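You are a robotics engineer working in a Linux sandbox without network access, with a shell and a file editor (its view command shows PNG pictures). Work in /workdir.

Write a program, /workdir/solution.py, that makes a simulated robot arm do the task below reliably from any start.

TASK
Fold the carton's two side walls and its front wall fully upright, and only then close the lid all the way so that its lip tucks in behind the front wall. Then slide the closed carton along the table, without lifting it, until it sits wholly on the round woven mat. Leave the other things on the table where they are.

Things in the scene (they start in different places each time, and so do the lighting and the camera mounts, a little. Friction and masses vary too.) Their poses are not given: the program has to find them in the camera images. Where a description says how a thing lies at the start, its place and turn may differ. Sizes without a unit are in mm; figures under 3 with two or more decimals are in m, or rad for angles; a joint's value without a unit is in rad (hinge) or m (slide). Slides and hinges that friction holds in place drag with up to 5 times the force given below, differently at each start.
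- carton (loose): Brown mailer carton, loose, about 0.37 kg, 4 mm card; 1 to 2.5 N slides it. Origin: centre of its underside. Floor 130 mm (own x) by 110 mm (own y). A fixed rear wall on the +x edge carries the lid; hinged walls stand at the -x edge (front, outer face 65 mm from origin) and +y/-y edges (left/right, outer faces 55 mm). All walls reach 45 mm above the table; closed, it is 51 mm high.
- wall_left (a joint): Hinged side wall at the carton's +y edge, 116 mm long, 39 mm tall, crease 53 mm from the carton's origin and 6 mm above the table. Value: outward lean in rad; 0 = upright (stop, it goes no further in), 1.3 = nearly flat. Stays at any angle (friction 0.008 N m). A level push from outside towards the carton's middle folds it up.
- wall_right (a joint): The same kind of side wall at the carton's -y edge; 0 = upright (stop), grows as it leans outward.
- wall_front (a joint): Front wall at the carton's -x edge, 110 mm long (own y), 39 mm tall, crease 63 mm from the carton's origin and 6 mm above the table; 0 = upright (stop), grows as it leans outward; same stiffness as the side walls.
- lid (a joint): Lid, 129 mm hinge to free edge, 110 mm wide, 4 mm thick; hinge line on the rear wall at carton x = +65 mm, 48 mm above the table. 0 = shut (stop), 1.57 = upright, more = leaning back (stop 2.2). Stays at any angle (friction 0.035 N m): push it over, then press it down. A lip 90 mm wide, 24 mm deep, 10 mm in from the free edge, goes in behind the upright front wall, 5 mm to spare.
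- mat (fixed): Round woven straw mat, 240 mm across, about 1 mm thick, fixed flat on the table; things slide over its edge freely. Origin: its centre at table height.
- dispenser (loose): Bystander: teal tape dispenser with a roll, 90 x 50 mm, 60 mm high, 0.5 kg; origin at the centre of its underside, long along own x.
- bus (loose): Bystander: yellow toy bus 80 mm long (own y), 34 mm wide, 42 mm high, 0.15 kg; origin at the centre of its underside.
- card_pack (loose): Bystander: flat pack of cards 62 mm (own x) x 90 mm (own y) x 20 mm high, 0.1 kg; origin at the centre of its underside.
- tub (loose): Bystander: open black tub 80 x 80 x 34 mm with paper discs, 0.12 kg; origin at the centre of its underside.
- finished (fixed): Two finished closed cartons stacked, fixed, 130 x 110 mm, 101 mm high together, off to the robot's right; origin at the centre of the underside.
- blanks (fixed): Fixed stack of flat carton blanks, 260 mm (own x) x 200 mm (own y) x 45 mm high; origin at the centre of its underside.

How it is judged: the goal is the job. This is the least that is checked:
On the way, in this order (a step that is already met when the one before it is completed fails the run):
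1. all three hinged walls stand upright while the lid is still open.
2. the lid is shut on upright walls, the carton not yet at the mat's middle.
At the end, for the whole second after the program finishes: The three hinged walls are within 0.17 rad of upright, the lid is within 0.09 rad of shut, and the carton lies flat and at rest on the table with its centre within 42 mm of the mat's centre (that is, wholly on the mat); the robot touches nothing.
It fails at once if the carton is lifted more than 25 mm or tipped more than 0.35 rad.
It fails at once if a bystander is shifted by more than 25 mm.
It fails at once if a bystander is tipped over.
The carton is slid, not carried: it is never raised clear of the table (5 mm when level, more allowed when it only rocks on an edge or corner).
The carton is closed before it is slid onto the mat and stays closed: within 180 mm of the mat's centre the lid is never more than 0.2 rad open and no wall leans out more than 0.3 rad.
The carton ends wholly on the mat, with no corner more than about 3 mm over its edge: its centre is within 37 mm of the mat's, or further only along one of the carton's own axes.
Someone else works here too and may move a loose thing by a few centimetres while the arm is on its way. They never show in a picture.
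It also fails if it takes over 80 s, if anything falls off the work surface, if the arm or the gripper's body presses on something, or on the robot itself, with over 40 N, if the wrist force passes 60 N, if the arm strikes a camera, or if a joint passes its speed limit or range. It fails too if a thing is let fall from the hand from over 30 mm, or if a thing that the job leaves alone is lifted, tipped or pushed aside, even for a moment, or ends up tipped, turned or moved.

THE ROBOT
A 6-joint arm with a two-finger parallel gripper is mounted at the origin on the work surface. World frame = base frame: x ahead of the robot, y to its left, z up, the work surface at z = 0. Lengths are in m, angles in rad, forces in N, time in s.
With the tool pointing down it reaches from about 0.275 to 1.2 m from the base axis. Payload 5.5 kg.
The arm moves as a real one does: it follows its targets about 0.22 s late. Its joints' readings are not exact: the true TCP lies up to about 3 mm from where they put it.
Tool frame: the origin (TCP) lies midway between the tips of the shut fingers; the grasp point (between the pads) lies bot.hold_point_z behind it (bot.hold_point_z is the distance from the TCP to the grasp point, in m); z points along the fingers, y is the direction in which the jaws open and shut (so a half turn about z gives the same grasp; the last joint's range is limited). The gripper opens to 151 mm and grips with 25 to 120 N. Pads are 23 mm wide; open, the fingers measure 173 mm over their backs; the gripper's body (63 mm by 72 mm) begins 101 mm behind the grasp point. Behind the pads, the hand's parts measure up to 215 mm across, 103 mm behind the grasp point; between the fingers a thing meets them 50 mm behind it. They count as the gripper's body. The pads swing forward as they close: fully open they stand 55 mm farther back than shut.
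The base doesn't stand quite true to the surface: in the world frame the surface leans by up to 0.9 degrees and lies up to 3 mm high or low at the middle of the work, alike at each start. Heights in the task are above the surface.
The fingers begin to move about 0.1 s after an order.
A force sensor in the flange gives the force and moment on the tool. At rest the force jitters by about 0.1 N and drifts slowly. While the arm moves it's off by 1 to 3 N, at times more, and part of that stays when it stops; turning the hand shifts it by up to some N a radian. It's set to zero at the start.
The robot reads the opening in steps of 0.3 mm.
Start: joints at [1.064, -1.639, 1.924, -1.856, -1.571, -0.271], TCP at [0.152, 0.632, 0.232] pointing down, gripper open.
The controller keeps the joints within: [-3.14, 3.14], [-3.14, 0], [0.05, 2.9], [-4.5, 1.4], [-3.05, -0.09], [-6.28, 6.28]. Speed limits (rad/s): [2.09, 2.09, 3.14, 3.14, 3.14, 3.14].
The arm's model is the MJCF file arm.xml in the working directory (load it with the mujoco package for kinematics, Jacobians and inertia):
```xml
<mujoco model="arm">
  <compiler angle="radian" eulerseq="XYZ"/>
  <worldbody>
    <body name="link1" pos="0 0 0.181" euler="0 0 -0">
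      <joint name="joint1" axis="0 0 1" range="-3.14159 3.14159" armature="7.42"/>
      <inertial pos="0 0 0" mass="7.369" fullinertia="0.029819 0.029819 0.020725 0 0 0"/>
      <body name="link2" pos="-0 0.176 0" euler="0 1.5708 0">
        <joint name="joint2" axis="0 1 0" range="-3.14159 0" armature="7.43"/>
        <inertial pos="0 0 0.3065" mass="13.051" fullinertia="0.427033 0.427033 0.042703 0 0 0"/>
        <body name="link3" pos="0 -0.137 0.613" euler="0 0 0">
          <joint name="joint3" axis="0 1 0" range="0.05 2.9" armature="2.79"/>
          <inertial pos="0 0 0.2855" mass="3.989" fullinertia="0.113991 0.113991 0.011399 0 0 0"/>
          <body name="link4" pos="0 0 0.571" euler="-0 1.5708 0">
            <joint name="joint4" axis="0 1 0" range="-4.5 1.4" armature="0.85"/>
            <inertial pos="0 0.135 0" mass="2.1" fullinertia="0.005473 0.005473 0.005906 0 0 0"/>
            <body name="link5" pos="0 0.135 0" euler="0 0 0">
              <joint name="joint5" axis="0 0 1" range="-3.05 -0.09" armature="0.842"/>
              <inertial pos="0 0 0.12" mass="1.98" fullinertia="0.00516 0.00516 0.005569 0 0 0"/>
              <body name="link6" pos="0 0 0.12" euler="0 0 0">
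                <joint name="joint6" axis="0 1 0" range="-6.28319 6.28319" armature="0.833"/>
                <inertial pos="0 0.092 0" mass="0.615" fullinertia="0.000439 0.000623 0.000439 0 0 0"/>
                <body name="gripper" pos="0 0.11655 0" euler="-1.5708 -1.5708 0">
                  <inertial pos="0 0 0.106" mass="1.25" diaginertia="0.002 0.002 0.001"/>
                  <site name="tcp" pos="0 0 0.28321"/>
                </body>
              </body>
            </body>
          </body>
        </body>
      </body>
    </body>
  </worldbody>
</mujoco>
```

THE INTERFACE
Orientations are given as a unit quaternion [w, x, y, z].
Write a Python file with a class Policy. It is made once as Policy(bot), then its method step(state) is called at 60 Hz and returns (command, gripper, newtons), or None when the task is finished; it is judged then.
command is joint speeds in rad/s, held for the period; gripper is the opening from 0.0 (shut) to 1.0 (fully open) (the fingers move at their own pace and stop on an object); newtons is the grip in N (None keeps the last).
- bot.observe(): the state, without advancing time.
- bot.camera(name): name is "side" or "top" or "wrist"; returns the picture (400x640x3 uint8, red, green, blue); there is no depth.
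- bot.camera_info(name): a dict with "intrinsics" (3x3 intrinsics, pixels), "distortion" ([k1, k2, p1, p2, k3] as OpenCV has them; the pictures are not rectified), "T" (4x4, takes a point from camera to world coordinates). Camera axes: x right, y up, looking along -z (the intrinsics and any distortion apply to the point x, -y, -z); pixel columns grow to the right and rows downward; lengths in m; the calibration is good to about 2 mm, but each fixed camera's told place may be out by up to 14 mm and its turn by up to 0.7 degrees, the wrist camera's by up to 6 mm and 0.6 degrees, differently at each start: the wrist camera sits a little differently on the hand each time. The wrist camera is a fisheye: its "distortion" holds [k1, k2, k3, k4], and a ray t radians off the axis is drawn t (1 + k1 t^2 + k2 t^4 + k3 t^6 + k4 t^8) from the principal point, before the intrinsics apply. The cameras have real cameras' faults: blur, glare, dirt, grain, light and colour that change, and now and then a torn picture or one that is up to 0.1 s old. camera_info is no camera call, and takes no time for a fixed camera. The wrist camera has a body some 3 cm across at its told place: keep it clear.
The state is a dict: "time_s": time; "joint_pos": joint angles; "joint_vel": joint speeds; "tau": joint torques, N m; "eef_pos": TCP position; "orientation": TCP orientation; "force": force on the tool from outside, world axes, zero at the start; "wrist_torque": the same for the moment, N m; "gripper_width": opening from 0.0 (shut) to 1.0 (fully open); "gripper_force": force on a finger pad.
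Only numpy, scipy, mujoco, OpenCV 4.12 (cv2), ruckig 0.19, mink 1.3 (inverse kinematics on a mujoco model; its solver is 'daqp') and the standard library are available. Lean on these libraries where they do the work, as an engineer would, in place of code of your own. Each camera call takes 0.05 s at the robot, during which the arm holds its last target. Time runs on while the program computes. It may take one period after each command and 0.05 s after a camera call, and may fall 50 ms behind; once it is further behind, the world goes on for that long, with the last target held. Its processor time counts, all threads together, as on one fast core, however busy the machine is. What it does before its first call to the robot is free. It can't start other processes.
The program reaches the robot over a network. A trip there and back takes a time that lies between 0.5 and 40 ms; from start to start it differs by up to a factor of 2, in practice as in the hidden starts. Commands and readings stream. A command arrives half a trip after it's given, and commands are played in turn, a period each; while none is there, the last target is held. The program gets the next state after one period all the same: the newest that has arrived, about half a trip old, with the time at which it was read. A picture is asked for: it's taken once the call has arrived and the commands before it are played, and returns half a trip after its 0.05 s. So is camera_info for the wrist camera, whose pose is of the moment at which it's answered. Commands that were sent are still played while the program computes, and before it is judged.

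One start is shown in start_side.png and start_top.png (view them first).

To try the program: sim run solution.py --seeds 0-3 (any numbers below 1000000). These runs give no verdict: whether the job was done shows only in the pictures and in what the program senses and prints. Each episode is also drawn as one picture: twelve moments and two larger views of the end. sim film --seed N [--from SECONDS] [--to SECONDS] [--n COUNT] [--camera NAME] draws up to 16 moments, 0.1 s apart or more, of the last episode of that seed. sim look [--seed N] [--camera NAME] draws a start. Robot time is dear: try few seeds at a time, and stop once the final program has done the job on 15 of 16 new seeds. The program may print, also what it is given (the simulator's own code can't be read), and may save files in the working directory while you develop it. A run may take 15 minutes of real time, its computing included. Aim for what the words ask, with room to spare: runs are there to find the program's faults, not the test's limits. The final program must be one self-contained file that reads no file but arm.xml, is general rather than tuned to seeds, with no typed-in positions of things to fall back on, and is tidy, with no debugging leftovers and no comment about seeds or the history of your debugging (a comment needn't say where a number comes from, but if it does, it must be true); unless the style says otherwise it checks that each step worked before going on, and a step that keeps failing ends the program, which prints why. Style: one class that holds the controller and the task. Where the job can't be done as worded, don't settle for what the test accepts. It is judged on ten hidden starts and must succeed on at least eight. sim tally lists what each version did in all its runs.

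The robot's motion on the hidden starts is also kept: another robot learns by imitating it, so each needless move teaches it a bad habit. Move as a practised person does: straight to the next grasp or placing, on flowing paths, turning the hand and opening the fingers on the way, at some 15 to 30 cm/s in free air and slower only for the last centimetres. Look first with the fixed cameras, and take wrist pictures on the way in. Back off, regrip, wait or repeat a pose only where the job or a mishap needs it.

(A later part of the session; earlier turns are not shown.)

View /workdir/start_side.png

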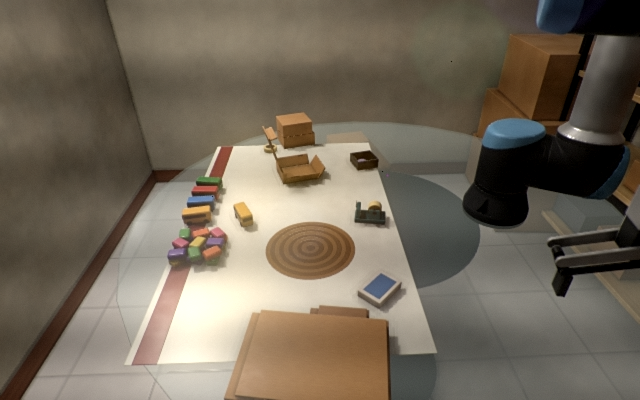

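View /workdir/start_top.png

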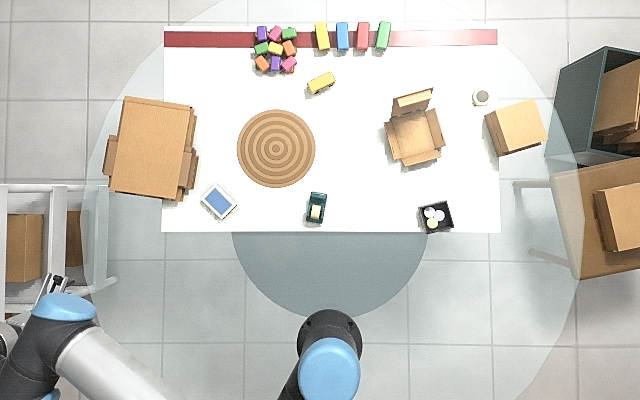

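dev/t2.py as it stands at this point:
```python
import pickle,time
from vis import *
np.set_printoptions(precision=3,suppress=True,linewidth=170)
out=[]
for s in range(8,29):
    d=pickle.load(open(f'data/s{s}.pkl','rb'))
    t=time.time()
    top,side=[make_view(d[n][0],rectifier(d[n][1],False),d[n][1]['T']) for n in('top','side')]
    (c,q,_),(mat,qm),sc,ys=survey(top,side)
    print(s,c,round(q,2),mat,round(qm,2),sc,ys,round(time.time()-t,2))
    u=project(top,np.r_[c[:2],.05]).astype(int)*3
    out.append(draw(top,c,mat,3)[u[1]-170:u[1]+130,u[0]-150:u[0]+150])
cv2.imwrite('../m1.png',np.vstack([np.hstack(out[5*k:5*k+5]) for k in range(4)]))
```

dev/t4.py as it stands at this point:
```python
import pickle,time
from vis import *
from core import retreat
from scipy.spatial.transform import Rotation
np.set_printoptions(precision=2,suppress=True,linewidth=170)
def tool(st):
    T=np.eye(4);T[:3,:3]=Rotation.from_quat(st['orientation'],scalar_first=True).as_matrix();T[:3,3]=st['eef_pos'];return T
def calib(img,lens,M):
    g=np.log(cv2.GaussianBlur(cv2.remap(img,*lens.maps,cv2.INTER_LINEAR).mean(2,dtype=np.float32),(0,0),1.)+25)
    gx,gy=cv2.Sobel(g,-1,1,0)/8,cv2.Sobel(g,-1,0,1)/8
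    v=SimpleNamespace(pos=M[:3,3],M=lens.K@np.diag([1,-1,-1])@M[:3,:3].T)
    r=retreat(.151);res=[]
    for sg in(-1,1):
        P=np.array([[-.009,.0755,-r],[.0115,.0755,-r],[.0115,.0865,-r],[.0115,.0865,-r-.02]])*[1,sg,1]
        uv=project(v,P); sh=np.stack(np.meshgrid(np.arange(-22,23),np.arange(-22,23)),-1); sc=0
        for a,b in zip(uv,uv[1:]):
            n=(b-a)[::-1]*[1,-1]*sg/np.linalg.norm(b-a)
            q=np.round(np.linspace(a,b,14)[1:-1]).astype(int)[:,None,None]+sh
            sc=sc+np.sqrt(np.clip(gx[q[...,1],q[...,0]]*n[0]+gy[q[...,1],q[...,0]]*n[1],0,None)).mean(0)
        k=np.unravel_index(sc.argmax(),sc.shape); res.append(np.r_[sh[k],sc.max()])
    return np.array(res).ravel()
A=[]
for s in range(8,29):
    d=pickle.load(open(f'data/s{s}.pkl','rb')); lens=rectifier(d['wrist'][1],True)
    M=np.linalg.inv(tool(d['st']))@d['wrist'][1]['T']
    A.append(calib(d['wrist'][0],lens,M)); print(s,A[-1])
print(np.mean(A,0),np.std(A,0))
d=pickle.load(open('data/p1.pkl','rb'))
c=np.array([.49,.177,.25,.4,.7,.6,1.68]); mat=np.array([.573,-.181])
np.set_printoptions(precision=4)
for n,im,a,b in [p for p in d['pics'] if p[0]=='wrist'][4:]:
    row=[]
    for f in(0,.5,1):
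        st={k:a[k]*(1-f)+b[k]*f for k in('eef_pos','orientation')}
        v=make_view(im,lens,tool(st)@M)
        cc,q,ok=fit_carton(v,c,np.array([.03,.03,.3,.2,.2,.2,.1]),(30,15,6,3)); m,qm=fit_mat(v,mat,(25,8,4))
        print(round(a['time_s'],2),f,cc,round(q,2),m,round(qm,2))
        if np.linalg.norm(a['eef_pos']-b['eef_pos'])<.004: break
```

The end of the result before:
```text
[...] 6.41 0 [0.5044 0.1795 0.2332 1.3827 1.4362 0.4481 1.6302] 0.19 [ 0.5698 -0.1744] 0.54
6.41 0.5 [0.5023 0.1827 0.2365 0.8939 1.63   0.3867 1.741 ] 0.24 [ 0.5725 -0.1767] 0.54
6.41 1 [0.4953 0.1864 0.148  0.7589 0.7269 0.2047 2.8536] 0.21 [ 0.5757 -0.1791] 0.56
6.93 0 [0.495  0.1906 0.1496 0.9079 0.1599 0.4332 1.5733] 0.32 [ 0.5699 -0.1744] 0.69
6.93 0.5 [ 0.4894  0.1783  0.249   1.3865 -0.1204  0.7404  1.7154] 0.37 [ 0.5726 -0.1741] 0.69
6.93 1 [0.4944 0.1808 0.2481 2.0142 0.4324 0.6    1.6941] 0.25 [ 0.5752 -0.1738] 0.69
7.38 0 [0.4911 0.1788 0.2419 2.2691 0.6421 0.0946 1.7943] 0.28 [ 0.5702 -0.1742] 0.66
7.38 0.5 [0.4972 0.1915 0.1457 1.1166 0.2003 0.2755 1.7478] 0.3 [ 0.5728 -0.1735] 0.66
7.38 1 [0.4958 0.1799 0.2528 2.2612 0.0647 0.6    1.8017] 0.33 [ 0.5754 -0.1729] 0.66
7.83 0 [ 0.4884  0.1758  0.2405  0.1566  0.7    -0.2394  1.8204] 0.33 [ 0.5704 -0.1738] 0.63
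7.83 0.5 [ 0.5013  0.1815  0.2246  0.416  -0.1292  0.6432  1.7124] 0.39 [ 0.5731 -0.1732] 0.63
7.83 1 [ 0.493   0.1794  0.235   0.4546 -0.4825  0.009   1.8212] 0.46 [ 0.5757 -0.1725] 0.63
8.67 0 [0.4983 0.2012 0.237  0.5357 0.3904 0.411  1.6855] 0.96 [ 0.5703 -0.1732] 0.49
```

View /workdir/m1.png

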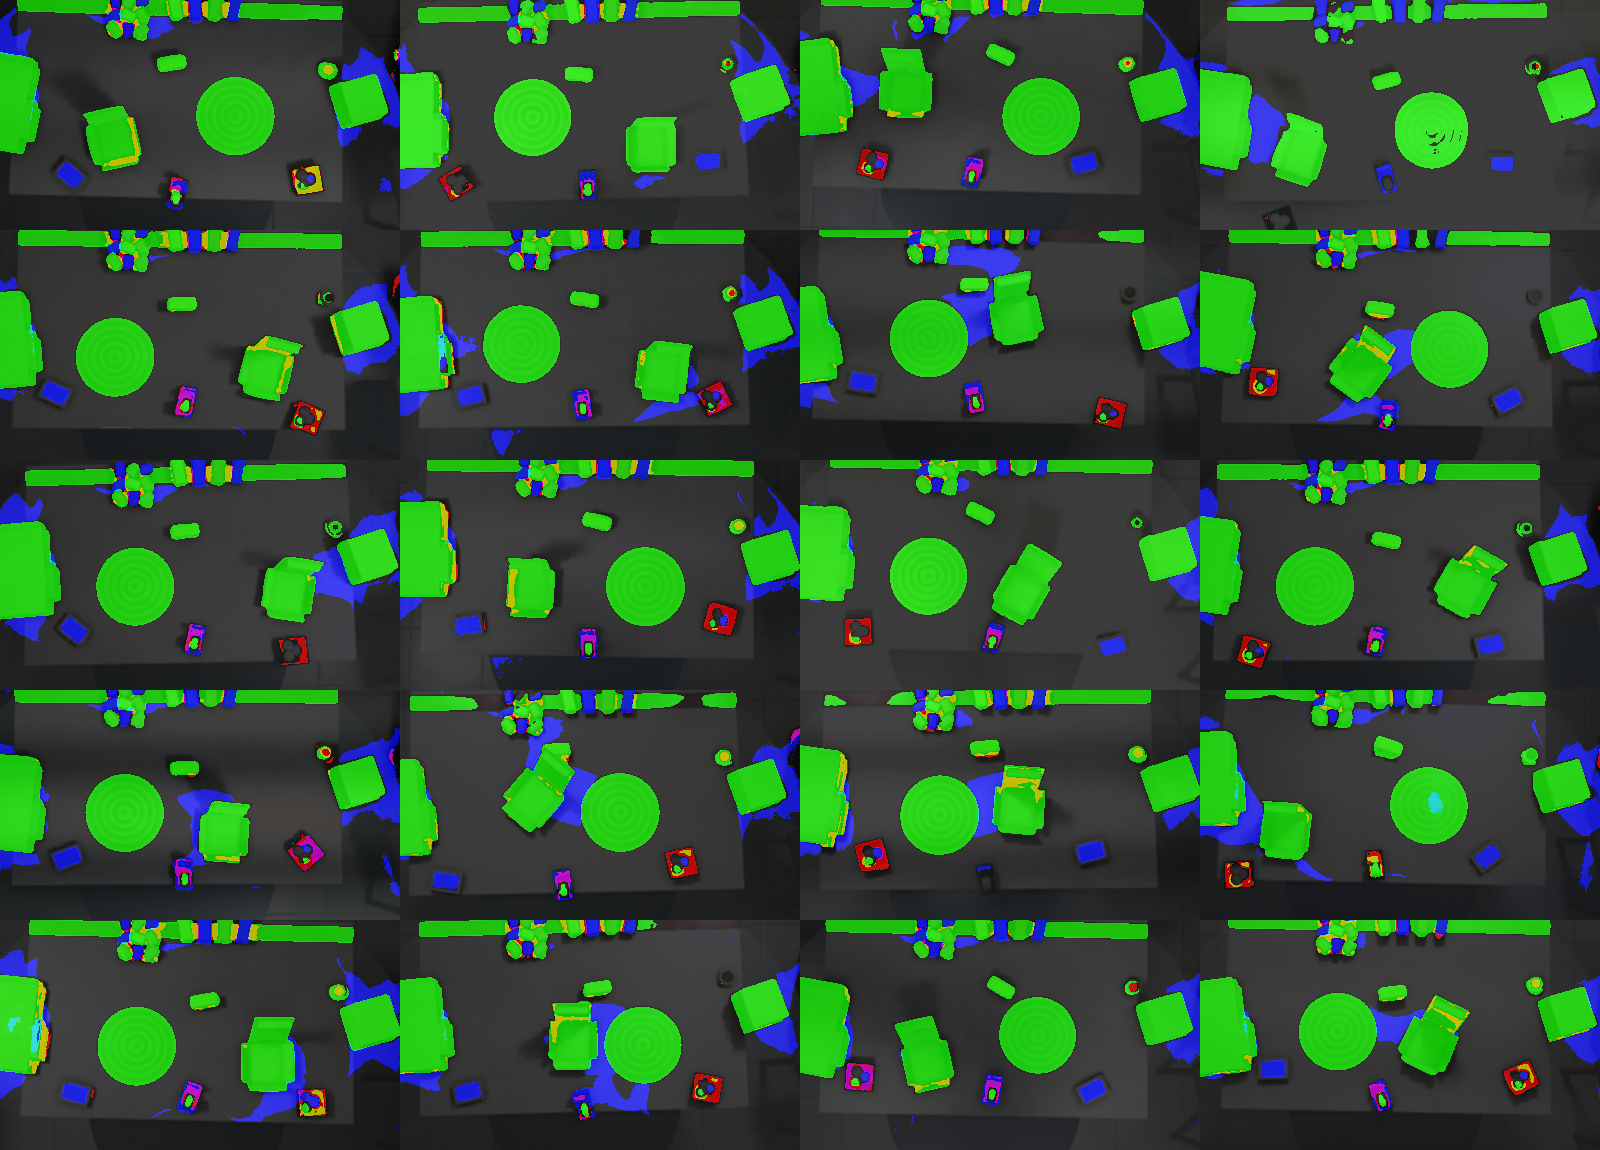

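```bash
cd /workdir; cat > solution.py <<'E'
"""Fold a mailer carton's walls, shut its lid and slide it onto the round mat.

A carton estimate is the vector (x, y, yaw, left, right, front, lid, z); z takes up height errors
of the camera. A hand pose is (x, y, z, yaw, roll, opening), where x, y, z is the point midway
between the fingertips at that opening. At the carton's yaw the jaws work along the carton's y axis
and the wrist camera is on the side away from the lid.
"""
from collections import deque
from itertools import product
from types import SimpleNamespace

import cv2
import mink
import mujoco
import numpy as np
from scipy.ndimage import maximum_filter
from scipy.optimize import least_squares
from scipy.spatial.transform import Rotation

cv2.setNumThreads(1)

# Robot
DT = 1 / 60
FULL_OPENING = 0.151
PAD_HALF_WIDTH = 0.0115
FINGER_THICKNESS = 0.011
FINGER_LINK = 0.080
GRIP_FORCE = 25.0
ARM_LEAD = 0.09         # s; cancels part of the arm's lag, so that arm and fingers move in step
SMOOTHING_STEPS = 18    # length of the filter that rounds the path's corners
TURN_RATE, ROLL_RATE, OPENING_RATE = 1.2, 0.6, 0.12
PICTURE_TIME = 0.05

# Carton and mat
X, Y, YAW, LEFT, RIGHT, FRONT, LID, Z = range(8)
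HALF_LENGTH, HALF_WIDTH, CLOSED_HEIGHT = 0.065, 0.055, 0.051
SIDE_CREASE, FRONT_CREASE, CREASE_HEIGHT = 0.053, 0.063, 0.006
WALL_HEIGHT, HALF_CARD = 0.039, 0.002
HINGE_HEIGHT, LID_LENGTH = 0.048, 0.129
MAT_RADIUS = 0.120
# The plates as boxes about their hinges: floor, rear, left, right, front, lid, lip.
PLATES = np.array([[[-65, -55, 0], [65, 55, 5]], [[61, -55, 0], [65, 55, 45]],
                   [[-58, -2, 0], [58, 2, 39]], [[-58, -2, 0], [58, 2, 39]],
                   [[-2, -55, 0], [2, 55, 39]], [[-129, -55, -2], [0, 55, 2]],
                   [[-121, -45, -26], [-117, 45, -2]]]) / 1000
HINGES = np.array([[0, 0, 0], [0, 0, 0], [0, 53, 6], [0, -53, 6], [-63, 0, 6],
                   [65, 0, 48], [65, 0, 48]]) / 1000
BOX = np.array([[i & 1, i >> 1 & 1, i >> 2] for i in range(8)])
BOX_EDGES = np.array([(i, i | b) for i in range(8) for b in (1, 2, 4) if not i & b])
CORNERS = PLATES[:, None, 0] + BOX * (PLATES[:, 1] - PLATES[:, 0])[:, None]

# Task
GAP = 0.007             # room left between a finger and the wall it comes down beside
HOLD_HEIGHT = 0.030     # fingertip height when the pads lie on upright walls
PUSH_OPENING = 0.060    # two fingers this far apart push without turning the carton
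LID_LEVER = 0.113       # hinge to fingertips while the lid is pushed over
UPRIGHT = 0.12          # largest lean in a picture that passes as upright
MAT_KEEP_OFF = 0.195    # the open carton is not moved nearer than this to the mat's centre
ATTEMPTS = 3


# ---------------------------------------------------------------------------------------- geometry

def rot(axis, angle):
    return cv2.Rodrigues(np.eye(3)[axis] * angle)[0]


def turn(yaw):
    return rot(2, yaw)[:2, :2]


def wrap(angle):
    return (angle + np.pi) % (2 * np.pi) - np.pi


def retreat(opening):
    """How far the fingertips stand behind the TCP at this opening."""
    return FINGER_LINK - np.sqrt(FINGER_LINK ** 2 - (opening / 2 + 0.0005) ** 2)


def wall_edge(crease, lean):
    """Distance from the carton's middle, and height, of a wall's outer top edge."""
    return (crease + WALL_HEIGHT * np.sin(lean) + HALF_CARD * np.cos(lean),
            CREASE_HEIGHT + WALL_HEIGHT * np.cos(lean) - HALF_CARD * np.sin(lean))


def carton_corners(c):
    lid = rot(1, c[LID])
    hinged = np.array([np.eye(3), np.eye(3), rot(0, -c[LEFT]), rot(0, c[RIGHT]),
                       rot(1, -c[FRONT]), lid, lid])
    local = CORNERS @ hinged.transpose(0, 2, 1) + HINGES[:, None]
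    return local @ rot(2, c[YAW]).T + c[[X, Y, Z]]


def hand_parts(opening):
    """Point sets in the tool frame whose hulls cover the body, the links and the fingers."""
    inner, tip = opening / 2, -retreat(opening)

    def box(x, ys, zs):
        return np.array(list(product((-x, x), ys, zs)))

    parts = [box(0.030, (-0.04, 0.04), (-0.16, -0.125))]
    for s in (-1, 1):
        parts.append(box(0.012, (s * inner, s * (inner + 0.013)), (tip, tip - 0.06)))
        parts.append(np.vstack([box(0.020, (s * 0.004, s * 0.036), (-0.14, -0.115)),
                                box(0.020, (s * inner, s * (inner + 0.033)),
                                    (tip - 0.045, tip - 0.07))]))
    return parts


def clearance(points, centre, yaw, half):
    """Distance from a rectangle to the nearest of the points; negative if one lies inside."""
    out = np.abs((points - centre) @ turn(yaw)) - half
    distance = np.linalg.norm(np.maximum(out, 0), axis=1) + np.minimum(out.max(1), 0)
    return distance.min(initial=1.0)


# ------------------------------------------------------------------------------------------ vision

def make_lens(info, fisheye):
    """Maps that turn a camera's pictures into pinhole pictures."""
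    K, D = np.array(info["intrinsics"], float), np.array(info["distortion"], float)
    pinhole = K.copy()
    if fisheye:
        pinhole[:2, 2] = 420, 240
        maps = cv2.fisheye.initUndistortRectifyMap(K, D[:4], np.eye(3), pinhole, (840, 480),
                                                   cv2.CV_16SC2)
    else:
        maps = cv2.initUndistortRectifyMap(K, D, None, pinhole, (640, 400), cv2.CV_16SC2)
    valid = cv2.remap(np.ones((400, 640), np.uint8), *maps, cv2.INTER_NEAREST)
    return SimpleNamespace(K=pinhole, maps=maps, valid=cv2.erode(valid, np.ones((5, 5))))


def place_camera(lens, T):
    return SimpleNamespace(pos=T[:3, 3], M=lens.K @ np.diag([1, -1, -1]) @ T[:3, :3].T)


def project(view, points):
    p = (points - view.pos) @ view.M.T
    return p[..., :2] / p[..., 2:]


def on_plane(view, pixels, z=0.0):
    rays = np.insert(np.asarray(pixels, float), 2, 1, axis=-1) @ np.linalg.inv(view.M).T
    return (view.pos + rays * (z - view.pos[2]) / rays[..., 2:])[..., :2]


def in_work_area(xy):
    return (xy[..., 0] > 0.3) & (xy[..., 0] < 0.85) & (np.abs(xy[..., 1]) < 0.52)


def fill_hulls(pixel_sets, shape):
    mask = np.zeros(shape, np.uint8)
    for pixels in pixel_sets:
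        cv2.fillConvexPoly(mask, cv2.convexHull(np.round(pixels * 16).astype(np.int32)), 1, shift=4)
    return mask


def grow(mask, radius):
    return cv2.dilate(mask, np.ones((2 * int(radius) + 1,) * 2, np.uint8))


def make_view(picture, lens, T, hidden=0):
    """A rectified picture, balanced so that the table is white; `warm` is high on card and straw."""
    view = place_camera(lens, T)
    view.valid = lens.valid & (1 - hidden)
    rgb = cv2.remap(picture, *lens.maps, cv2.INTER_LINEAR, borderMode=cv2.BORDER_REPLICATE)
    rgb = cv2.GaussianBlur(rgb.astype(np.float32), (0, 0), 0.9)
    grid = np.mgrid[:rgb.shape[0]:8, :rgb.shape[1]:8][::-1].transpose(1, 2, 0)
    table = rgb[::8, ::8][in_work_area(on_plane(view, grid)) & (view.valid[::8, ::8] > 0)]
    paleness = table.min(1)
    white = np.median(table[paleness >= np.percentile(paleness, 75)], axis=0)
    view.rgb = cv2.transform(rgb, np.diag(1 / np.maximum(white, 1)))
    red, _, blue = cv2.split(view.rgb)
    view.warm = (red - blue) / (red + blue + 0.04)
    return view


def calibrate_mount(picture, lens, mount):
    """Shift the wrist camera's told mount until the open fingertips fall where they are seen."""
    grey = cv2.remap(picture, *lens.maps, cv2.INTER_LINEAR).mean(2, dtype=np.float32)
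    grey = np.log(cv2.GaussianBlur(grey, (0, 0), 1.0) + 25)
    gradient = np.dstack([cv2.Sobel(grey, -1, 1, 0), cv2.Sobel(grey, -1, 0, 1)])
    told = place_camera(lens, mount)
    shifts = np.array(list(product(range(-22, 23), repeat=2)))
    inner, tip = FULL_OPENING / 2, -retreat(FULL_OPENING)
    outer = inner + FINGER_THICKNESS
    tips, seen = [], []
    for s in (-1, 1):
        contour = np.array([[-0.009, s * inner, tip], [0.010, s * inner, tip],
                            [0.010, s * outer, tip], [0.010, s * outer, tip - 0.02]])
        pixels = project(told, contour)
        score = 0
        for a, b in zip(pixels, pixels[1:]):
            normal = s * (b - a)[::-1] * [1, -1] / np.linalg.norm(b - a)
            at = np.round(np.linspace(a, b, 14)[1:-1]).astype(int)[:, None] + shifts
            score += np.sqrt(np.maximum(gradient[at[..., 1], at[..., 0]] @ normal, 0)).mean(0)
        tips.append(contour[1])
        seen.append(pixels[1] + shifts[score.argmax()])

    def miss(shift):
        return np.r_[(project(told, np.array(tips) - shift) - seen).ravel() / 1.5, shift / 0.004]

    mount = mount.copy()
    mount[:3, 3] += least_squares(miss, np.zeros(3), x_scale=0.004).x
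    return mount


def outline(view, c):
    """Points on the carton's silhouette: weights on its corners, pixels and outward normals."""
    pixels = project(view, carton_corners(c))
    origin = pixels.min((0, 1)) - 8
    size = (2 * (pixels.max((0, 1)) - origin + 8)).astype(int)
    inside = fill_hulls(2 * (pixels - origin), size[::-1])

    ends = (8 * np.arange(len(PLATES))[:, None, None] + BOX_EDGES).reshape(-1, 2)
    lengths = np.linalg.norm(np.diff(CORNERS.reshape(-1, 3)[ends], axis=1)[:, 0], axis=1)
    counts = (lengths / 0.007).astype(int)
    a, b = np.repeat(ends, counts, axis=0).T
    share = np.concatenate([(np.arange(n) + 0.5) / n for n in counts if n])[:, None]
    pick = np.eye(8 * len(PLATES))
    weights = pick[a] * (1 - share) + pick[b] * share

    flat = pixels.reshape(-1, 2)
    points, along = weights @ flat, flat[b] - flat[a]
    length = np.linalg.norm(along, axis=1)
    normals = along[:, ::-1] * [1, -1] / (length[:, None] + 1e-9)
    normals *= np.sign(((points - pixels.mean(1)[a // 8]) * normals).sum(1, keepdims=True))
    keep = length > 2
    for step in (0.8, 3):
        at = np.round(2 * (points + step * normals - origin)).astype(int)
        keep &= inside[at[:, 1], at[:, 0]] == 0
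    return weights[keep], points[keep], normals[keep]


def find_edges(view, points, normals, reach):
    """Search along each normal for where brown ends. Returns the pixels, found and in view."""
    steps = np.arange(-reach - 2, reach + 3.0)
    samples = (points[:, None] + steps[:, None] * normals[:, None]).astype(np.float32)
    warm = np.clip(cv2.remap(view.warm, samples, None, cv2.INTER_LINEAR), -0.02, 0.25)
    in_view = cv2.remap(view.valid, samples, None, cv2.INTER_NEAREST).all(1)
    drop = warm[:, :-2] - warm[:, 2:]
    best = 1 + np.argmax((drop * (1 - 0.4 * (steps[1:-1] / reach) ** 2))[:, 1:-1], axis=1)
    before, peak, after = (drop[np.arange(len(points)), best + k] for k in (-1, 0, 1))
    fine = 0.5 * (before - after) / np.minimum(before - 2 * peak + after, -1e-6)
    offsets = steps[best + 1] + np.clip(fine, -1, 1)
    return points + offsets[:, None] * normals, in_view & (peak > 0.025), in_view


def fit_carton(view, prior, spread, reaches):
    """Fit the silhouette to the picture. Returns the carton and the share of outline it matches."""
    c = prior.copy()
    for reach in reaches:
        weights, points, normals = outline(view, c)
        edges, found, in_view = find_edges(view, points, normals, reach)
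        if found.sum() < 15:
            return c, 0.0

        def miss(guess):
            pixels = weights[found] @ project(view, carton_corners(guess)).reshape(-1, 2)
            return ((pixels - edges[found]) * normals[found]).sum(1)

        now = miss(c)
        slope = np.array([miss(c + d) - now for d in 1e-4 * np.eye(len(c))]).T / 1e-4
        scale = max(reach / 4, 0.7)
        jacobian = np.vstack([slope / scale, np.diag(2 / spread)])
        residual = np.r_[now / scale, 2 * (c - prior) / spread]

        def loss(z, n=len(now)):
            rho = np.array([z, np.ones_like(z), np.zeros_like(z)])
            rho[0, :n], rho[1, :n] = np.log1p(z[:n]), 1 / (1 + z[:n])
            return rho

        c = c + least_squares(lambda d: residual + jacobian @ d, np.zeros(len(c)),
                              lambda d: jacobian.copy(), loss=loss, x_scale=spread, max_nfev=8).x
    return c, (np.abs(miss(c)) < 1.5).sum() / in_view.sum()


def match_carton(view, c, reach):
    """Shift the silhouette by up to `reach` pixels to where it best covers a brown patch."""
    shrink = 3 if reach > 20 else 1
    pixels = project(view, carton_corners(c)) / shrink
    origin = np.floor(pixels.min((0, 1))) - 6
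    size = (pixels.max((0, 1)) - origin + 7).astype(int)
    inside = fill_hulls(pixels - origin, size[::-1])
    template = 2.0 * inside - grow(inside, 4)
    margin = reach // shrink
    crop = np.c_[shrink * np.eye(2), shrink * (origin - margin)]
    warm, valid = (cv2.warpAffine(image, crop, size + 2 * margin,
                                  flags=cv2.INTER_NEAREST | cv2.WARP_INVERSE_MAP)
                   for image in (view.warm, view.valid))
    brown = np.clip(warm / 0.07 - 1, -1, 1) * valid
    scores = cv2.matchTemplate(brown, template.astype(np.float32), cv2.TM_CCORR)
    _, best, _, at = cv2.minMaxLoc(scores)
    middle = project(view, np.r_[c[:2], 0.04])
    moved = on_plane(view, middle + shrink * (np.array(at) - margin), 0.04)
    return np.r_[moved, c[2:]], best / np.abs(template).sum()


def fit_mat(view, prior, reaches):
    """Fit the mat's rim. Returns its centre and the share of the rim that was seen."""
    angles = np.linspace(0, 2 * np.pi, 120, endpoint=False)
    rim = MAT_RADIUS * np.c_[np.cos(angles), np.sin(angles), 0 * angles]
    centre = prior
    for reach in reaches:
        points = project(view, rim + np.r_[centre, 0])
        out = project(view, 1.01 * rim + np.r_[centre, 0]) - points
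        edges, found, _ = find_edges(view, points, out / np.linalg.norm(out, axis=1)[:, None], reach)
        if found.sum() < 10:
            return prior, 0.0
        seen = on_plane(view, edges[found])
        fit = least_squares(lambda p: np.linalg.norm(seen - p, axis=1) - MAT_RADIUS, centre,
                            loss="cauchy", f_scale=0.003, max_nfev=10)
        centre = fit.x
    return centre, (np.abs(fit.fun) < 0.005).sum() / len(rim)


def find_carton_and_mat(top, side):
    """Search the fixed cameras' pictures. Returns None unless both things are clearly there."""
    brown = cv2.morphologyEx((top.warm > 0.08).view(np.uint8), cv2.MORPH_CLOSE, np.ones((3, 3)))
    depth = cv2.GaussianBlur(cv2.distanceTransform(brown, cv2.DIST_L2, 5), (0, 0), 2)
    spots = on_plane(top, np.argwhere((depth == maximum_filter(depth, 21)) & (depth > 10))[:, ::-1])
    spots = spots[in_work_area(spots)]
    mat, rim_seen = max((fit_mat(top, s, (20, 10, 4)) for s in spots), key=lambda m: m[1],
                        default=(None, 0))
    if rim_seen < 0.5:
        return None
    spread = np.array([0.03, 0.03, 0.4, 0.4, 0.4, 0.4, 0.4, 1e-4])
    fits = []
    for spot in spots[np.linalg.norm(spots - mat, axis=1) > MAT_RADIUS]:
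        # The outline is nearly square, so each quarter turn gets a fit of its own.
        for quarter in np.pi / 2 * np.arange(-1, 3):
            guesses = (np.r_[spot, quarter + yaw, 0.55, 0.55, 0.55, lid, 0]
                       for yaw in np.linspace(-0.65, 0.65, 6) for lid in (1.65, 1.9))
            guess, _ = max((match_carton(top, g, 8) for g in guesses), key=lambda m: m[1])
            c, match = fit_carton(top, guess, spread, (6, 4, 3))
            fits.append((match + match_carton(side, c, 10)[1], match, c))
    _, match, carton = max(fits, key=lambda f: f[0], default=(0, 0, None))
    return (carton, mat) if match > 0.65 else None


def find_clutter(view, carton, mat):
    """Table points taken up by anything dark or coloured other than the carton and the mat."""
    shrink = 1 if view.pos[2] > 1 else 3
    rgb, warm, valid = (a[::shrink, ::shrink] for a in (view.rgb, view.warm, view.valid))
    per_metre = np.linalg.norm(np.cross(view.M[0], view.M[2])) / view.pos[2] / shrink
    image = np.clip(200 * rgb, 0, 255).astype(np.uint8)
    bare = np.where(((warm > 0.06) | (valid == 0))[..., None], np.uint8(200), image)
    table = cv2.medianBlur(bare, 2 * int(0.1 * per_metre) + 1)
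    red, green, blue = cv2.split((image + np.float32(8)) / (table + np.float32(8)))
    cool = np.maximum(green, blue) - red > 0.06 * (green + red)
    dark = np.maximum(np.maximum(red, green), blue) < 0.45
    free = valid & (1 - grow(fill_hulls(project(view, carton_corners(carton)) / shrink, warm.shape),
                             0.01 * per_metre))

    def patches(mask):
        return cv2.morphologyEx(mask & free, cv2.MORPH_OPEN, np.ones((3, 3)))

    # The card pack's white border does not show against the table, so its blue face is grown.
    pack = grow(patches(cool & (blue > 1.12 * green)), 0.01 * per_metre + 0.5)
    taken = patches(cool | dark | (warm > 0.13)) | pack
    rims = taken - cv2.erode(taken, np.ones((3, 3)))
    points = on_plane(view, shrink * np.argwhere(rims)[:, ::-1], 0.015)
    points = points[np.linalg.norm(points - mat, axis=1) > MAT_RADIUS + 0.02]
    return 0.004 * np.unique(np.round(points / 0.004), axis=0)


# ------------------------------------------------------------------------------------------ policy

class Policy:
    """The task is a generator that moves an aim pose; step() makes the arm follow it smoothly."""

    def __init__(self, bot):
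        self.bot = bot
        model = mujoco.MjModel.from_xml_path("arm.xml")
        self.target = mink.Configuration(model)
        self.measured = mink.Configuration(model)
        self.ik_task = mink.FrameTask("tcp", "site", position_cost=1.0, orientation_cost=1.0)
        speeds = {f"joint{i + 1}": 0.85 * v for i, v in enumerate([2.09] * 2 + [3.14] * 4)}
        self.ik_limits = [mink.ConfigurationLimit(model), mink.VelocityLimit(model, speeds)]
        self.window = np.hanning(SMOOTHING_STEPS + 2)[1:-1]
        self.window /= self.window.sum()
        self.script = self.task()
        self.state = self.aim = self.smooth = self.trail = None
        self.squeeze = 0.0      # how far the fingers are ordered past the aimed opening
        self.lens = self.mount = None
        self.carton = self.mat = None
        self.rim_seen = 0.12    # share of the mat's rim that a wrist picture must beat
        self.top_clutter = None  # relative to the mat, which takes out the top camera's offset
        self.wrist_clutter = np.empty((0, 2))

    # ---- controller

    def step(self, state):
        self.state = state
        if self.aim is None:
            self.target.update(np.array(state["joint_pos"]))
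            self.halt(self.hand())
        try:
            next(self.script)
        except StopIteration:
            return None
        except RuntimeError as reason:
            print(f"Stopped: {reason}")
            return None
        self.trail.append(self.aim)
        smooth = self.window @ np.array(self.trail)
        pose = smooth + (smooth - self.smooth) * ARM_LEAD / DT
        self.smooth = smooth
        R = rot(2, pose[3]) @ rot(0, pose[4]) @ np.diag([-1.0, 1.0, -1.0])
        tcp = pose[:3] + R[:, 2] * retreat(min(pose[5], FULL_OPENING))
        self.ik_task.set_target(mink.SE3.from_rotation_and_translation(mink.SO3.from_matrix(R), tcp))
        speeds = mink.solve_ik(self.target, [self.ik_task], DT, "daqp", 1e-6, limits=self.ik_limits)
        self.target.integrate_inplace(speeds, DT)
        return speeds, min((smooth[5] - self.squeeze) / FULL_OPENING, 1.0), GRIP_FORCE

    def hand(self):
        """The measured hand pose."""
        R = Rotation.from_quat(self.state["orientation"], scalar_first=True).as_matrix()
        opening = self.state["gripper_width"] * FULL_OPENING
        return np.r_[self.state["eef_pos"] - R[:, 2] * retreat(opening),
                     np.arctan2(-R[1, 0], -R[0, 0]), np.arcsin(R[2, 1]), opening]

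    def halt(self, pose):
        """Drop the motion that is still in the filter and stay at this pose."""
        self.aim = self.smooth = pose
        self.trail = deque([pose] * SMOOTHING_STEPS, SMOOTHING_STEPS)

    def move(self, goal, speed, until=None):
        """Run the aim straight to the goal; returns True if `until` ended the move early."""
        change = goal - self.aim
        change[3] = wrap(change[3])
        seconds = max(np.linalg.norm(change[:3]) / speed,
                      *np.abs(change[3:]) / [TURN_RATE, ROLL_RATE, OPENING_RATE])
        steps = max(1, round(seconds / DT))
        for _ in range(steps):
            self.aim = self.aim + change / steps
            yield
            if until and until():
                return True
        return False

    def wait(self, seconds):
        for _ in range(round(seconds / DT)):
            yield

    def at(self, x, y, z, opening, roll=0.0):
        """A hand pose given in the carton's frame."""
        c = self.carton
        return np.r_[c[:2] + turn(c[YAW]) @ [x, y], z, c[YAW], roll, opening]

    # ---- sensing

    def tool_pose(self, joints):
        self.measured.update(np.array(joints))
        return self.measured.get_transform_frame_to_world("tcp", "site").as_matrix()

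    def survey(self):
        """Find everything with the fixed cameras and calibrate the wrist camera."""
        info = self.bot.camera_info("wrist")
        self.lens = make_lens(info, fisheye=True)
        told = np.linalg.inv(self.tool_pose(self.state["joint_pos"])) @ info["T"]
        self.mount = calibrate_mount(self.bot.camera("wrist"), self.lens, told)
        for _ in range(2 * ATTEMPTS):
            views = []
            for name in ("top", "side"):
                info = self.bot.camera_info(name)
                views.append(make_view(self.bot.camera(name), make_lens(info, fisheye=False),
                                       np.array(info["T"])))
            found = find_carton_and_mat(*views)
            if found:
                self.carton, self.mat = found
                self.top_clutter = find_clutter(views[0], *found) - self.mat
                return
        raise RuntimeError("the carton and the mat were not found in the fixed cameras' pictures")

    def wrist_view(self):
        before = self.state
        picture = self.bot.camera("wrist")
        after = self.state = self.bot.observe()
        share = np.interp(after["time_s"] - PICTURE_TIME, [before["time_s"], after["time_s"]], [0, 1])
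        joints = (1 - share) * np.array(before["joint_pos"]) + share * np.array(after["joint_pos"])
        on_hand = place_camera(self.lens, self.mount)
        parts = hand_parts(before["gripper_width"] * FULL_OPENING)
        hidden = grow(fill_hulls([project(on_hand, p) for p in parts], self.lens.valid.shape), 6)
        return make_view(picture, self.lens, self.tool_pose(joints) @ self.mount, hidden)

    def look(self, wall_spread=0.15, lid_spread=0.05):
        """Update the carton from a wrist picture; returns the view, or None if none would fit."""
        spread = np.array([0.03, 0.03, 0.3, *[wall_spread] * 3, lid_spread, 0.012])
        for _ in range(ATTEMPTS):
            view = self.wrist_view()
            guess, _ = match_carton(view, np.r_[self.carton[:Z], 0], 75)
            carton, match = fit_carton(view, guess, spread, (16, 10, 5, 3))
            if match > 0.6:
                self.carton = carton
                return view
            yield from self.wait(0.05)
        return None

    def look_for_mat(self, view):
        centre, rim_seen = fit_mat(view, self.mat, (40, 15, 5))
        if rim_seen > self.rim_seen and np.linalg.norm(centre - self.mat) < 0.045:
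            self.mat, self.rim_seen = centre, rim_seen

    def clutter_near(self, point, radius):
        points = np.vstack([self.top_clutter + self.mat, self.wrist_clutter])
        return points[np.linalg.norm(points - point, axis=1) < radius]

    # ---- task

    def task(self):
        self.survey()
        yield from self.move(self.at(-0.04, 0, 0.23, FULL_OPENING), 0.3)
        yield from self.fold_walls()
        yield from self.shut_lid()
        yield from self.slide_to_mat()

    def fold_walls(self):
        """Ends above the lid, from where a picture shows whether all three walls stand."""
        for _ in range(ATTEMPTS):
            yield from self.come_down()
            yield from self.fold_sides()
            yield from self.make_room_in_front()
            yield from self.fold_front()
            yield from self.move(self.at(-0.02, 0, 0.2, PUSH_OPENING), 0.25)
            yield from self.move(self.at(0.065, 0, 0.2, PUSH_OPENING), 0.15)
            view = yield from self.look()
            if view and self.carton[LEFT:LID].max() < UPRIGHT:
                self.look_for_mat(view)
                return
            yield from self.move(self.at(-0.04, 0, 0.23, FULL_OPENING), 0.2)
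        raise RuntimeError("the walls would not stand upright")

    def side_landing(self, above=0.0):
        """The open hand cannot span both leaning walls, so it rolls: one finger lands beside the
        wall on the mat's side while the other stays above the opposite wall."""
        c = self.carton
        s = np.sign((self.mat - c[:2]) @ turn(c[YAW])[:, 1])
        reach, height = wall_edge(SIDE_CREASE, c[LEFT if s > 0 else RIGHT])
        low, high = max(height - 0.016, 0.008), CREASE_HEIGHT + WALL_HEIGHT + GAP
        roll = np.arcsin((high - low) / FULL_OPENING)
        y = reach + GAP - FULL_OPENING / 2 * np.cos(roll)
        clutter = self.clutter_near(c[:2], 0.2)

        def room(x):
            half = [PAD_HALF_WIDTH, wall_edge(SIDE_CREASE, c[LEFT:FRONT].max())[0] + 0.022]
            return min(clearance(clutter, self.at(x, 0, 0, 0)[:2], c[YAW], half), 0.01)

        x = max((-0.02, -0.012, -0.03, -0.04), key=room)
        return s, x, self.at(x, s * y, (low + high) / 2 + above, FULL_OPENING, -s * roll)

    def come_down(self):
        """Descend towards the side walls, following the carton until it is seen to lie still."""
        hover = self.aim.copy()
        hover[2] = 0.18
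        yield from self.move(hover, 0.15)
        for i, above in enumerate([0.09, 0.04] + [0.04] * 2 * ATTEMPTS):
            last = self.carton
            view = yield from self.look()
            if view:
                self.look_for_mat(view)
                if i < 2:
                    self.wrist_clutter = find_clutter(view, self.carton, self.mat)
                change = np.abs(self.carton - last)
                if i >= 2 and change[:2].max() < 0.004 and change[YAW] < 0.03:
                    return
                yield from self.move(self.side_landing(above)[2], 0.13)
            if i >= 2 or not view:
                yield from self.wait(0.15)
        raise RuntimeError("the wrist camera did not get a steady sight of the carton")

    def fold_sides(self):
        """Sweep the first wall in until the other finger fits beside its wall, then squeeze."""
        s, x, landing = self.side_landing()
        reach, height = wall_edge(SIDE_CREASE, self.carton[RIGHT if s > 0 else LEFT])
        y = -s * (reach + GAP - FULL_OPENING / 2)
        near, high = HOLD_HEIGHT + 0.003, CREASE_HEIGHT + WALL_HEIGHT + GAP

        def fingers_at(first, second):
            return self.at(x, y, (first + second) / 2, FULL_OPENING,
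                           s * np.arcsin((first - second) / FULL_OPENING))

        yield from self.move(landing, 0.1)
        yield from self.wait(0.05)
        yield from self.move(fingers_at(near, high), 0.06)
        yield from self.move(fingers_at(near, max(height - 0.016, 0.008)), 0.05)
        yield from self.move(self.at(x, 0, HOLD_HEIGHT, 2 * HALF_WIDTH), 0.04)
        yield from self.wait(0.2)
        self.squeeze = 0.006
        yield from self.wait(0.3)
        if abs(self.hand()[5] - 2 * HALF_WIDTH) > 0.005:
            raise RuntimeError("the fingers did not close on the carton's upright side walls")
        self.carton[[LEFT, RIGHT]] = 0

    def make_room_in_front(self):
        """If something stands where the fingers must land, slide the held carton away from it."""
        c = self.carton
        clutter = self.clutter_near(c[:2], 0.25)
        landing = [-wall_edge(FRONT_CREASE, c[FRONT])[0] - GAP - PAD_HALF_WIDTH, 0]
        fingers = [PAD_HALF_WIDTH, PUSH_OPENING / 2 + FINGER_THICKNESS]
        keep_off = min(MAT_KEEP_OFF, np.linalg.norm(c[:2] - self.mat))

        def cost(shift):
            centre = c[:2] + shift
            room = min(clearance(clutter, centre + turn(c[YAW]) @ landing, c[YAW], fingers),
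                       clearance(clutter, centre, c[YAW], [HALF_LENGTH, HALF_WIDTH + 0.02]))
            too_near = max(keep_off - np.linalg.norm(centre - self.mat), 0)
            return np.linalg.norm(shift) + 10 * max(0.01 - room, 0) + 100 * too_near

        shift = min((turn(c[YAW]) @ [dx, dy] for dx in np.linspace(0, 0.04, 5)
                     for dy in np.linspace(-0.03, 0.03, 7)), key=cost)
        if np.linalg.norm(shift) > 0.005:
            c[:2] += shift
            yield from self.move(self.aim + np.r_[shift, 0, 0, 0, 0], 0.08)
            yield from self.wait(0.25)

    def fold_front(self):
        """Hop over the front wall and push it up until the carton itself gives way a little."""
        reach, height = wall_edge(FRONT_CREASE, self.carton[FRONT])
        outside = -reach - GAP - PAD_HALF_WIDTH
        upright = -HALF_LENGTH - PAD_HALF_WIDTH
        overshoot = 0.004
        self.squeeze = 0.0
        yield from self.move(self.aim + [0, 0, 0, 0, 0, 0.012], 0.1)
        yield from self.move(self.at(-0.04, 0, 0.062, self.aim[5]), 0.15)
        yield from self.move(self.at(outside, 0, 0.062, PUSH_OPENING), 0.15)
        yield from self.move(self.at(outside, 0, max(height - 0.016, 0.008), PUSH_OPENING), 0.1)
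        yield from self.wait(0.05)
        yield from self.move(self.at(upright + overshoot, 0, HOLD_HEIGHT + 0.004, PUSH_OPENING), 0.06)
        yield from self.wait(0.2)
        self.carton[:2] = self.at(overshoot, 0, 0, 0)[:2]
        self.carton[FRONT] = 0
        yield from self.move(self.at(upright - 0.008, 0, 0.06, PUSH_OPENING), 0.15)

    def on_lid(self, angle, lever=LID_LEVER):
        """The hand pose whose leading fingertip edges touch the lid's back at this angle."""
        x = HALF_LENGTH - lever * np.cos(angle) + HALF_CARD * np.sin(angle)
        z = HINGE_HEIGHT + lever * np.sin(angle) + HALF_CARD * np.cos(angle)
        return self.at(x + PAD_HALF_WIDTH, 0, z, PUSH_OPENING)

    def shut_lid(self):
        """Come down behind the lid, carry it over on an arc and press it home."""
        lean = max(self.carton[LID], np.pi / 2)
        behind = HALF_LENGTH - LID_LENGTH * np.cos(lean) + PAD_HALF_WIDTH + 0.018
        yield from self.move(self.at(behind, 0, 0.2, PUSH_OPENING), 0.15)
        top = HINGE_HEIGHT + LID_LENGTH * np.sin(lean)
        yield from self.move(self.at(behind, 0, top - 0.018, PUSH_OPENING), 0.15)
        for angle in np.linspace(np.pi / 2, 0.06, 13):
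            yield from self.move(self.on_lid(angle), 0.12 if angle > 0.25 else 0.05)
        yield from self.wait(0.2)
        rest = self.state["force"][2]
        pressed = yield from self.move(self.on_lid(-0.07), 0.006,
                                       until=lambda: self.state["force"][2] - rest > 4)
        height = self.hand()[2]
        self.halt(np.r_[self.aim[:2], height, self.aim[3:]])
        if not pressed or abs(height - CLOSED_HEIGHT) > 0.007:
            raise RuntimeError("the lid did not go home")
        self.carton[LID] = 0

    def plan_slide(self):
        """Carton poses (x, y, yaw) to the mat that keep clear of the clutter, with the jaws turned
        far enough into the direction of travel for one pad to push."""
        start, yaw = self.carton[:2], self.carton[YAW]
        way = self.mat - start
        length = np.linalg.norm(way)
        heading = np.arctan2(way[1], way[0])
        skew = wrap(2 * (heading - np.pi / 2 - yaw)) / 2
        clutter = self.clutter_near(start + way / 2, length / 2 + 0.17)
        share = np.linspace(0, 1, 17)
        turned = np.minimum(share * length / 0.08, 1)

        def path(bow, slack):
            aside = bow * np.sin(np.pi * share ** 0.7)
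            return np.c_[start + np.c_[share * length, aside] @ turn(heading).T,
                         yaw + turned * (skew - np.clip(skew, -slack, slack))]

        def cost(option):
            half = [HALF_LENGTH, HALF_WIDTH + FINGER_THICKNESS]
            tight = sum(max(0.025 - clearance(clutter, p[:2], p[2], half), 0) ** 2
                        for p in path(*option))
            return 1000 * tight + abs(option[0]) - 0.02 * option[1]

        return path(*min(product(np.linspace(-0.045, 0.045, 7), (0.3, 0.0)), key=cost))

    def slide_to_mat(self):
        """Push the carton between loosely closed fingers, which can neither lift nor press it."""
        wide, loose = 2 * (HALF_WIDTH + 0.011), 2 * HALF_WIDTH + 0.001
        yield from self.move(self.aim + [0, 0, 0.015, 0, 0, 0.01], 0.1)
        yield from self.move(self.at(-0.01, 0, 0.072, wide), 0.1)
        if not (yield from self.look(wall_spread=0.03, lid_spread=0.02)):
            raise RuntimeError("the carton does not look closed")
        yield from self.move(self.at(0, 0, 0.064, wide), 0.08)
        yield from self.move(self.at(0, 0, HOLD_HEIGHT + 0.002, wide), 0.1)
        yield from self.move(self.at(0, 0, HOLD_HEIGHT, loose), 0.1)
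        route = self.plan_slide()[1:]
        yield from self.wait(0.15)
        # Sinking a little on the way keeps the pads' friction from raising the carton's edge.
        for pose, z in zip(route, np.linspace(HOLD_HEIGHT, HOLD_HEIGHT - 0.005, len(route))):
            near_end = np.linalg.norm(pose[:2] - self.mat) < 0.02
            yield from self.move(np.r_[pose[:2], z, pose[2], 0, loose], 0.08 if near_end else 0.16)
        yield from self.wait(0.4)
        centre, rim_seen = fit_mat(self.wrist_view(), self.mat, (40, 15, 5))
        yield from self.move(self.aim + [0, 0, 0, 0, 0, wide - loose], 0.1)
        yield from self.move(self.aim + [0, 0, 0.08, 0, 0, 0], 0.2)
        yield from self.wait(0.4)
E
cat > dev/hook.py <<'E'


import pickle as _pk, time as _tm
_P=Policy; _fit=fit_carton; _fm=fit_mat; _last={}
def fit_carton(v,p,s,r):
    o=_fit(v,p,s,r); _last['fit']=(p,)+o
    if len(r)>3 and _last.get('me'): 
        me=_last['me']; me.pics[-1]['fit']=(p.copy(),o[0].copy(),o[1],s); print('  %.2f fit z=%.3f'%(me.state['time_s'],me.hand()[2]),o[0],round(o[1],2))
    return o
def fit_mat(v,p,r):
    o=_fm(v,p,r)
    if v.pos[2]<1 and o[1]>0: print('       mat',o[0],round(o[1],2))
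    return o
class _B:
    def __init__(s,b,me): s.b=b; s.me=me
    def __getattr__(s,k): return getattr(s.b,k)
    def camera(s,n):
        a=s.me.state; im=s.b.camera(n); s.me.pics.append(dict(n=n,im=im,a=a,b=s.b.observe(),info=s.b.camera_info(n) if n!='wrist' else None)); return im
class Policy(_P):
    def __init__(s,bot):
        np.set_printoptions(precision=3,suppress=True,linewidth=170)
        s.pics=[]; s.log=[]; s.marks=[]; _last['me']=s; s.saved=0
        super().__init__(_B(bot,s))
    def survey(s):
        super().survey(); s.c0=s.carton.copy(); s.m0=s.mat.copy(); s.key='%06d'%(int(abs(s.pics[1]['info']['T'][0,3])*1e9)%1000000)
        print('KEY',s.key,s.carton,s.mat,'mount',s.mount[:3,3]*1000,'n',len(s.pics))
    def save(s):
        _pk.dump(dict(pics=s.pics,log=np.array(s.log),marks=s.marks,mount=s.mount,c0=s.c0,m0=s.m0,mat=s.mat,top=s.top_clutter,wc=s.wrist_clutter),open(f'dev/data/run_{s.key}.pkl','wb'))
    def step(s,st):
        t=_tm.process_time(); o=super().step(st)
        s.log.append(np.r_[st['time_s'],s.smooth,s.hand(),st['force'],st['gripper_force'],_tm.process_time()-t])
        if o is None or (np.linalg.norm(st['force'])>35 and not s.saved): s.save(); s.saved=1
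        if o is None: print('end',round(st['time_s'],2),s.hand(),'mat',s.mat,'max cpu',np.sort(np.array(s.log)[:,-1])[-4:])
        return o
def _mark(n):
    f=getattr(_P,n)
    def g(s,*a,**k):
        t=s.state['time_s']; i=len(s.log); c=s.carton.copy(); r=yield from f(s,*a,**k)
        s.marks.append((n,t,s.state['time_s'])); L=np.array(s.log[i:] or s.log[-1:])
        if len(L)>1: print('%.2f-%.2f %s'%(t,s.state['time_s'],n),'hand',s.hand()[[2,5]]*1000,'F',(L[:,13:16]-L[0,13:16]).min(0).round(1),(L[:,13:16]-L[0,13:16]).max(0).round(1),'g',L[:,16].max().round(1))
        return r
    setattr(Policy,n,g)
for _n in 'fold_sides make_room_in_front fold_front shut_lid push_lid_over press_lid turn_lid_by_edges take_hold slide_to_mat'.split():
    if hasattr(_P,_n): _mark(_n)
E
cat > dev/go.sh <<'E'
cd /workdir; cat solution.py dev/hook.py > dev/logged.py; sim run dev/logged.py --seeds $1 | tee dev/last.log
python - <<'P'
import re,os
for b in re.split(r'\n(?=seed \d+:)','\n'+open('dev/last.log').read())[1:]:
    s=re.match(r'seed (\d+)',b)[1]; k=re.search(r'KEY (\d+)',b)
    if k and os.path.exists(f'dev/data/run_{k[1]}.pkl'): os.rename(f'dev/data/run_{k[1]}.pkl',f'dev/data/r{s}.pkl')
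P
E
cat > dev/t6.py <<'E'
import pickle,time,sys
sys.path.insert(0,'..')
from solution import *
np.set_printoptions(precision=3,suppress=True,linewidth=170)
def draw(v,c,pts=(),mat=None):
    im=np.clip(v.rgb[...,::-1]*200,0,255).astype(np.uint8); im[v.valid==0]=im[v.valid==0]//2+np.uint8([0,60,0])
    if c is not None:
      for q in outline(v,c)[1]: cv2.circle(im,tuple(np.round(q).astype(int)),1,(255,0,0),-1)
    if mat is not None:
        t=np.linspace(0,6.28,50); pts=np.vstack([np.reshape(pts,(-1,2)),np.c_[np.cos(t),np.sin(t)]*.12+mat])
    for p in pts:
        q=np.round(project(v,np.r_[p,0.])).astype(int)
        if abs(q).max()<3000: cv2.circle(im,tuple(q),1 if v.pos[2]<1 else 0,(0,0,255),-1)
    return im
if __name__=='__main__':
  out=[]
  for s in range(8,29):
    d=pickle.load(open(f'data/s{s}.pkl','rb'))
    t=time.time()
    top,side=[make_view(d[n][0],make_lens(d[n][1],False),d[n][1]['T']) for n in('top','side')]
    c,mat=find_carton_and_mat(top,side); t1=time.time(); pts=find_clutter(top,c,mat)
    print(s,c,mat,len(pts),round(t1-t,2),round(time.time()-t1,3))
    out.append(draw(top,c,pts,mat)[40:270,140:540])
  cv2.imwrite('../m1.png',np.vstack([np.hstack(out[4*k:4*k+4]) for k in range(5)]))
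E
cd dev; python t6.py
cat > t7.py <<'E'
from t6 import *
import os
d=pickle.load(open('data/p1.pkl','rb')); os.chdir('..')
class B: pass
p=Policy(B()); p.lens=make_lens(d['info']['wrist'],True); told=np.linalg.inv(p.tool_pose(d['st0']['joint_pos']))@d['info']['wrist']['T']
W=[q for q in d['pics'] if q[0]=='wrist']
p.mount=calibrate_mount(W[0][1],p.lens,told); print(p.mount[:3,3]*1000); out=[]
for n,im,a,b in W[5:]:
    p.carton=np.array([.48,.167,.3,.6,.4,.5,1.68,0]); p.state=a; p.bot.camera=lambda n:im; p.bot.observe=lambda:b
    t=time.time(); v=p.wrist_view(); t1=time.time()
    g,_=match_carton(v,p.carton,75); c,m=fit_carton(v,g,np.array([.03,.03,.3,.15,.15,.15,.05,.012]),(16,10,5,3)); t2=time.time()
    mat=fit_mat(v,np.array([.573,-.181]),(40,15,5)); t3=time.time(); pts=find_clutter(v,c,mat[0])
    print(round(a['time_s'],2),c,round(m,2),mat,np.diff([t,t1,t2,t3,time.time()]))
    out.append(cv2.resize(draw(v,c,pts,mat[0]),None,fx=.75,fy=.75,interpolation=cv2.INTER_AREA))
cv2.imwrite('m2.png',np.vstack([np.hstack(out[3*k:3*k+3]) for k in range(4)]))
E
python t7.py
```

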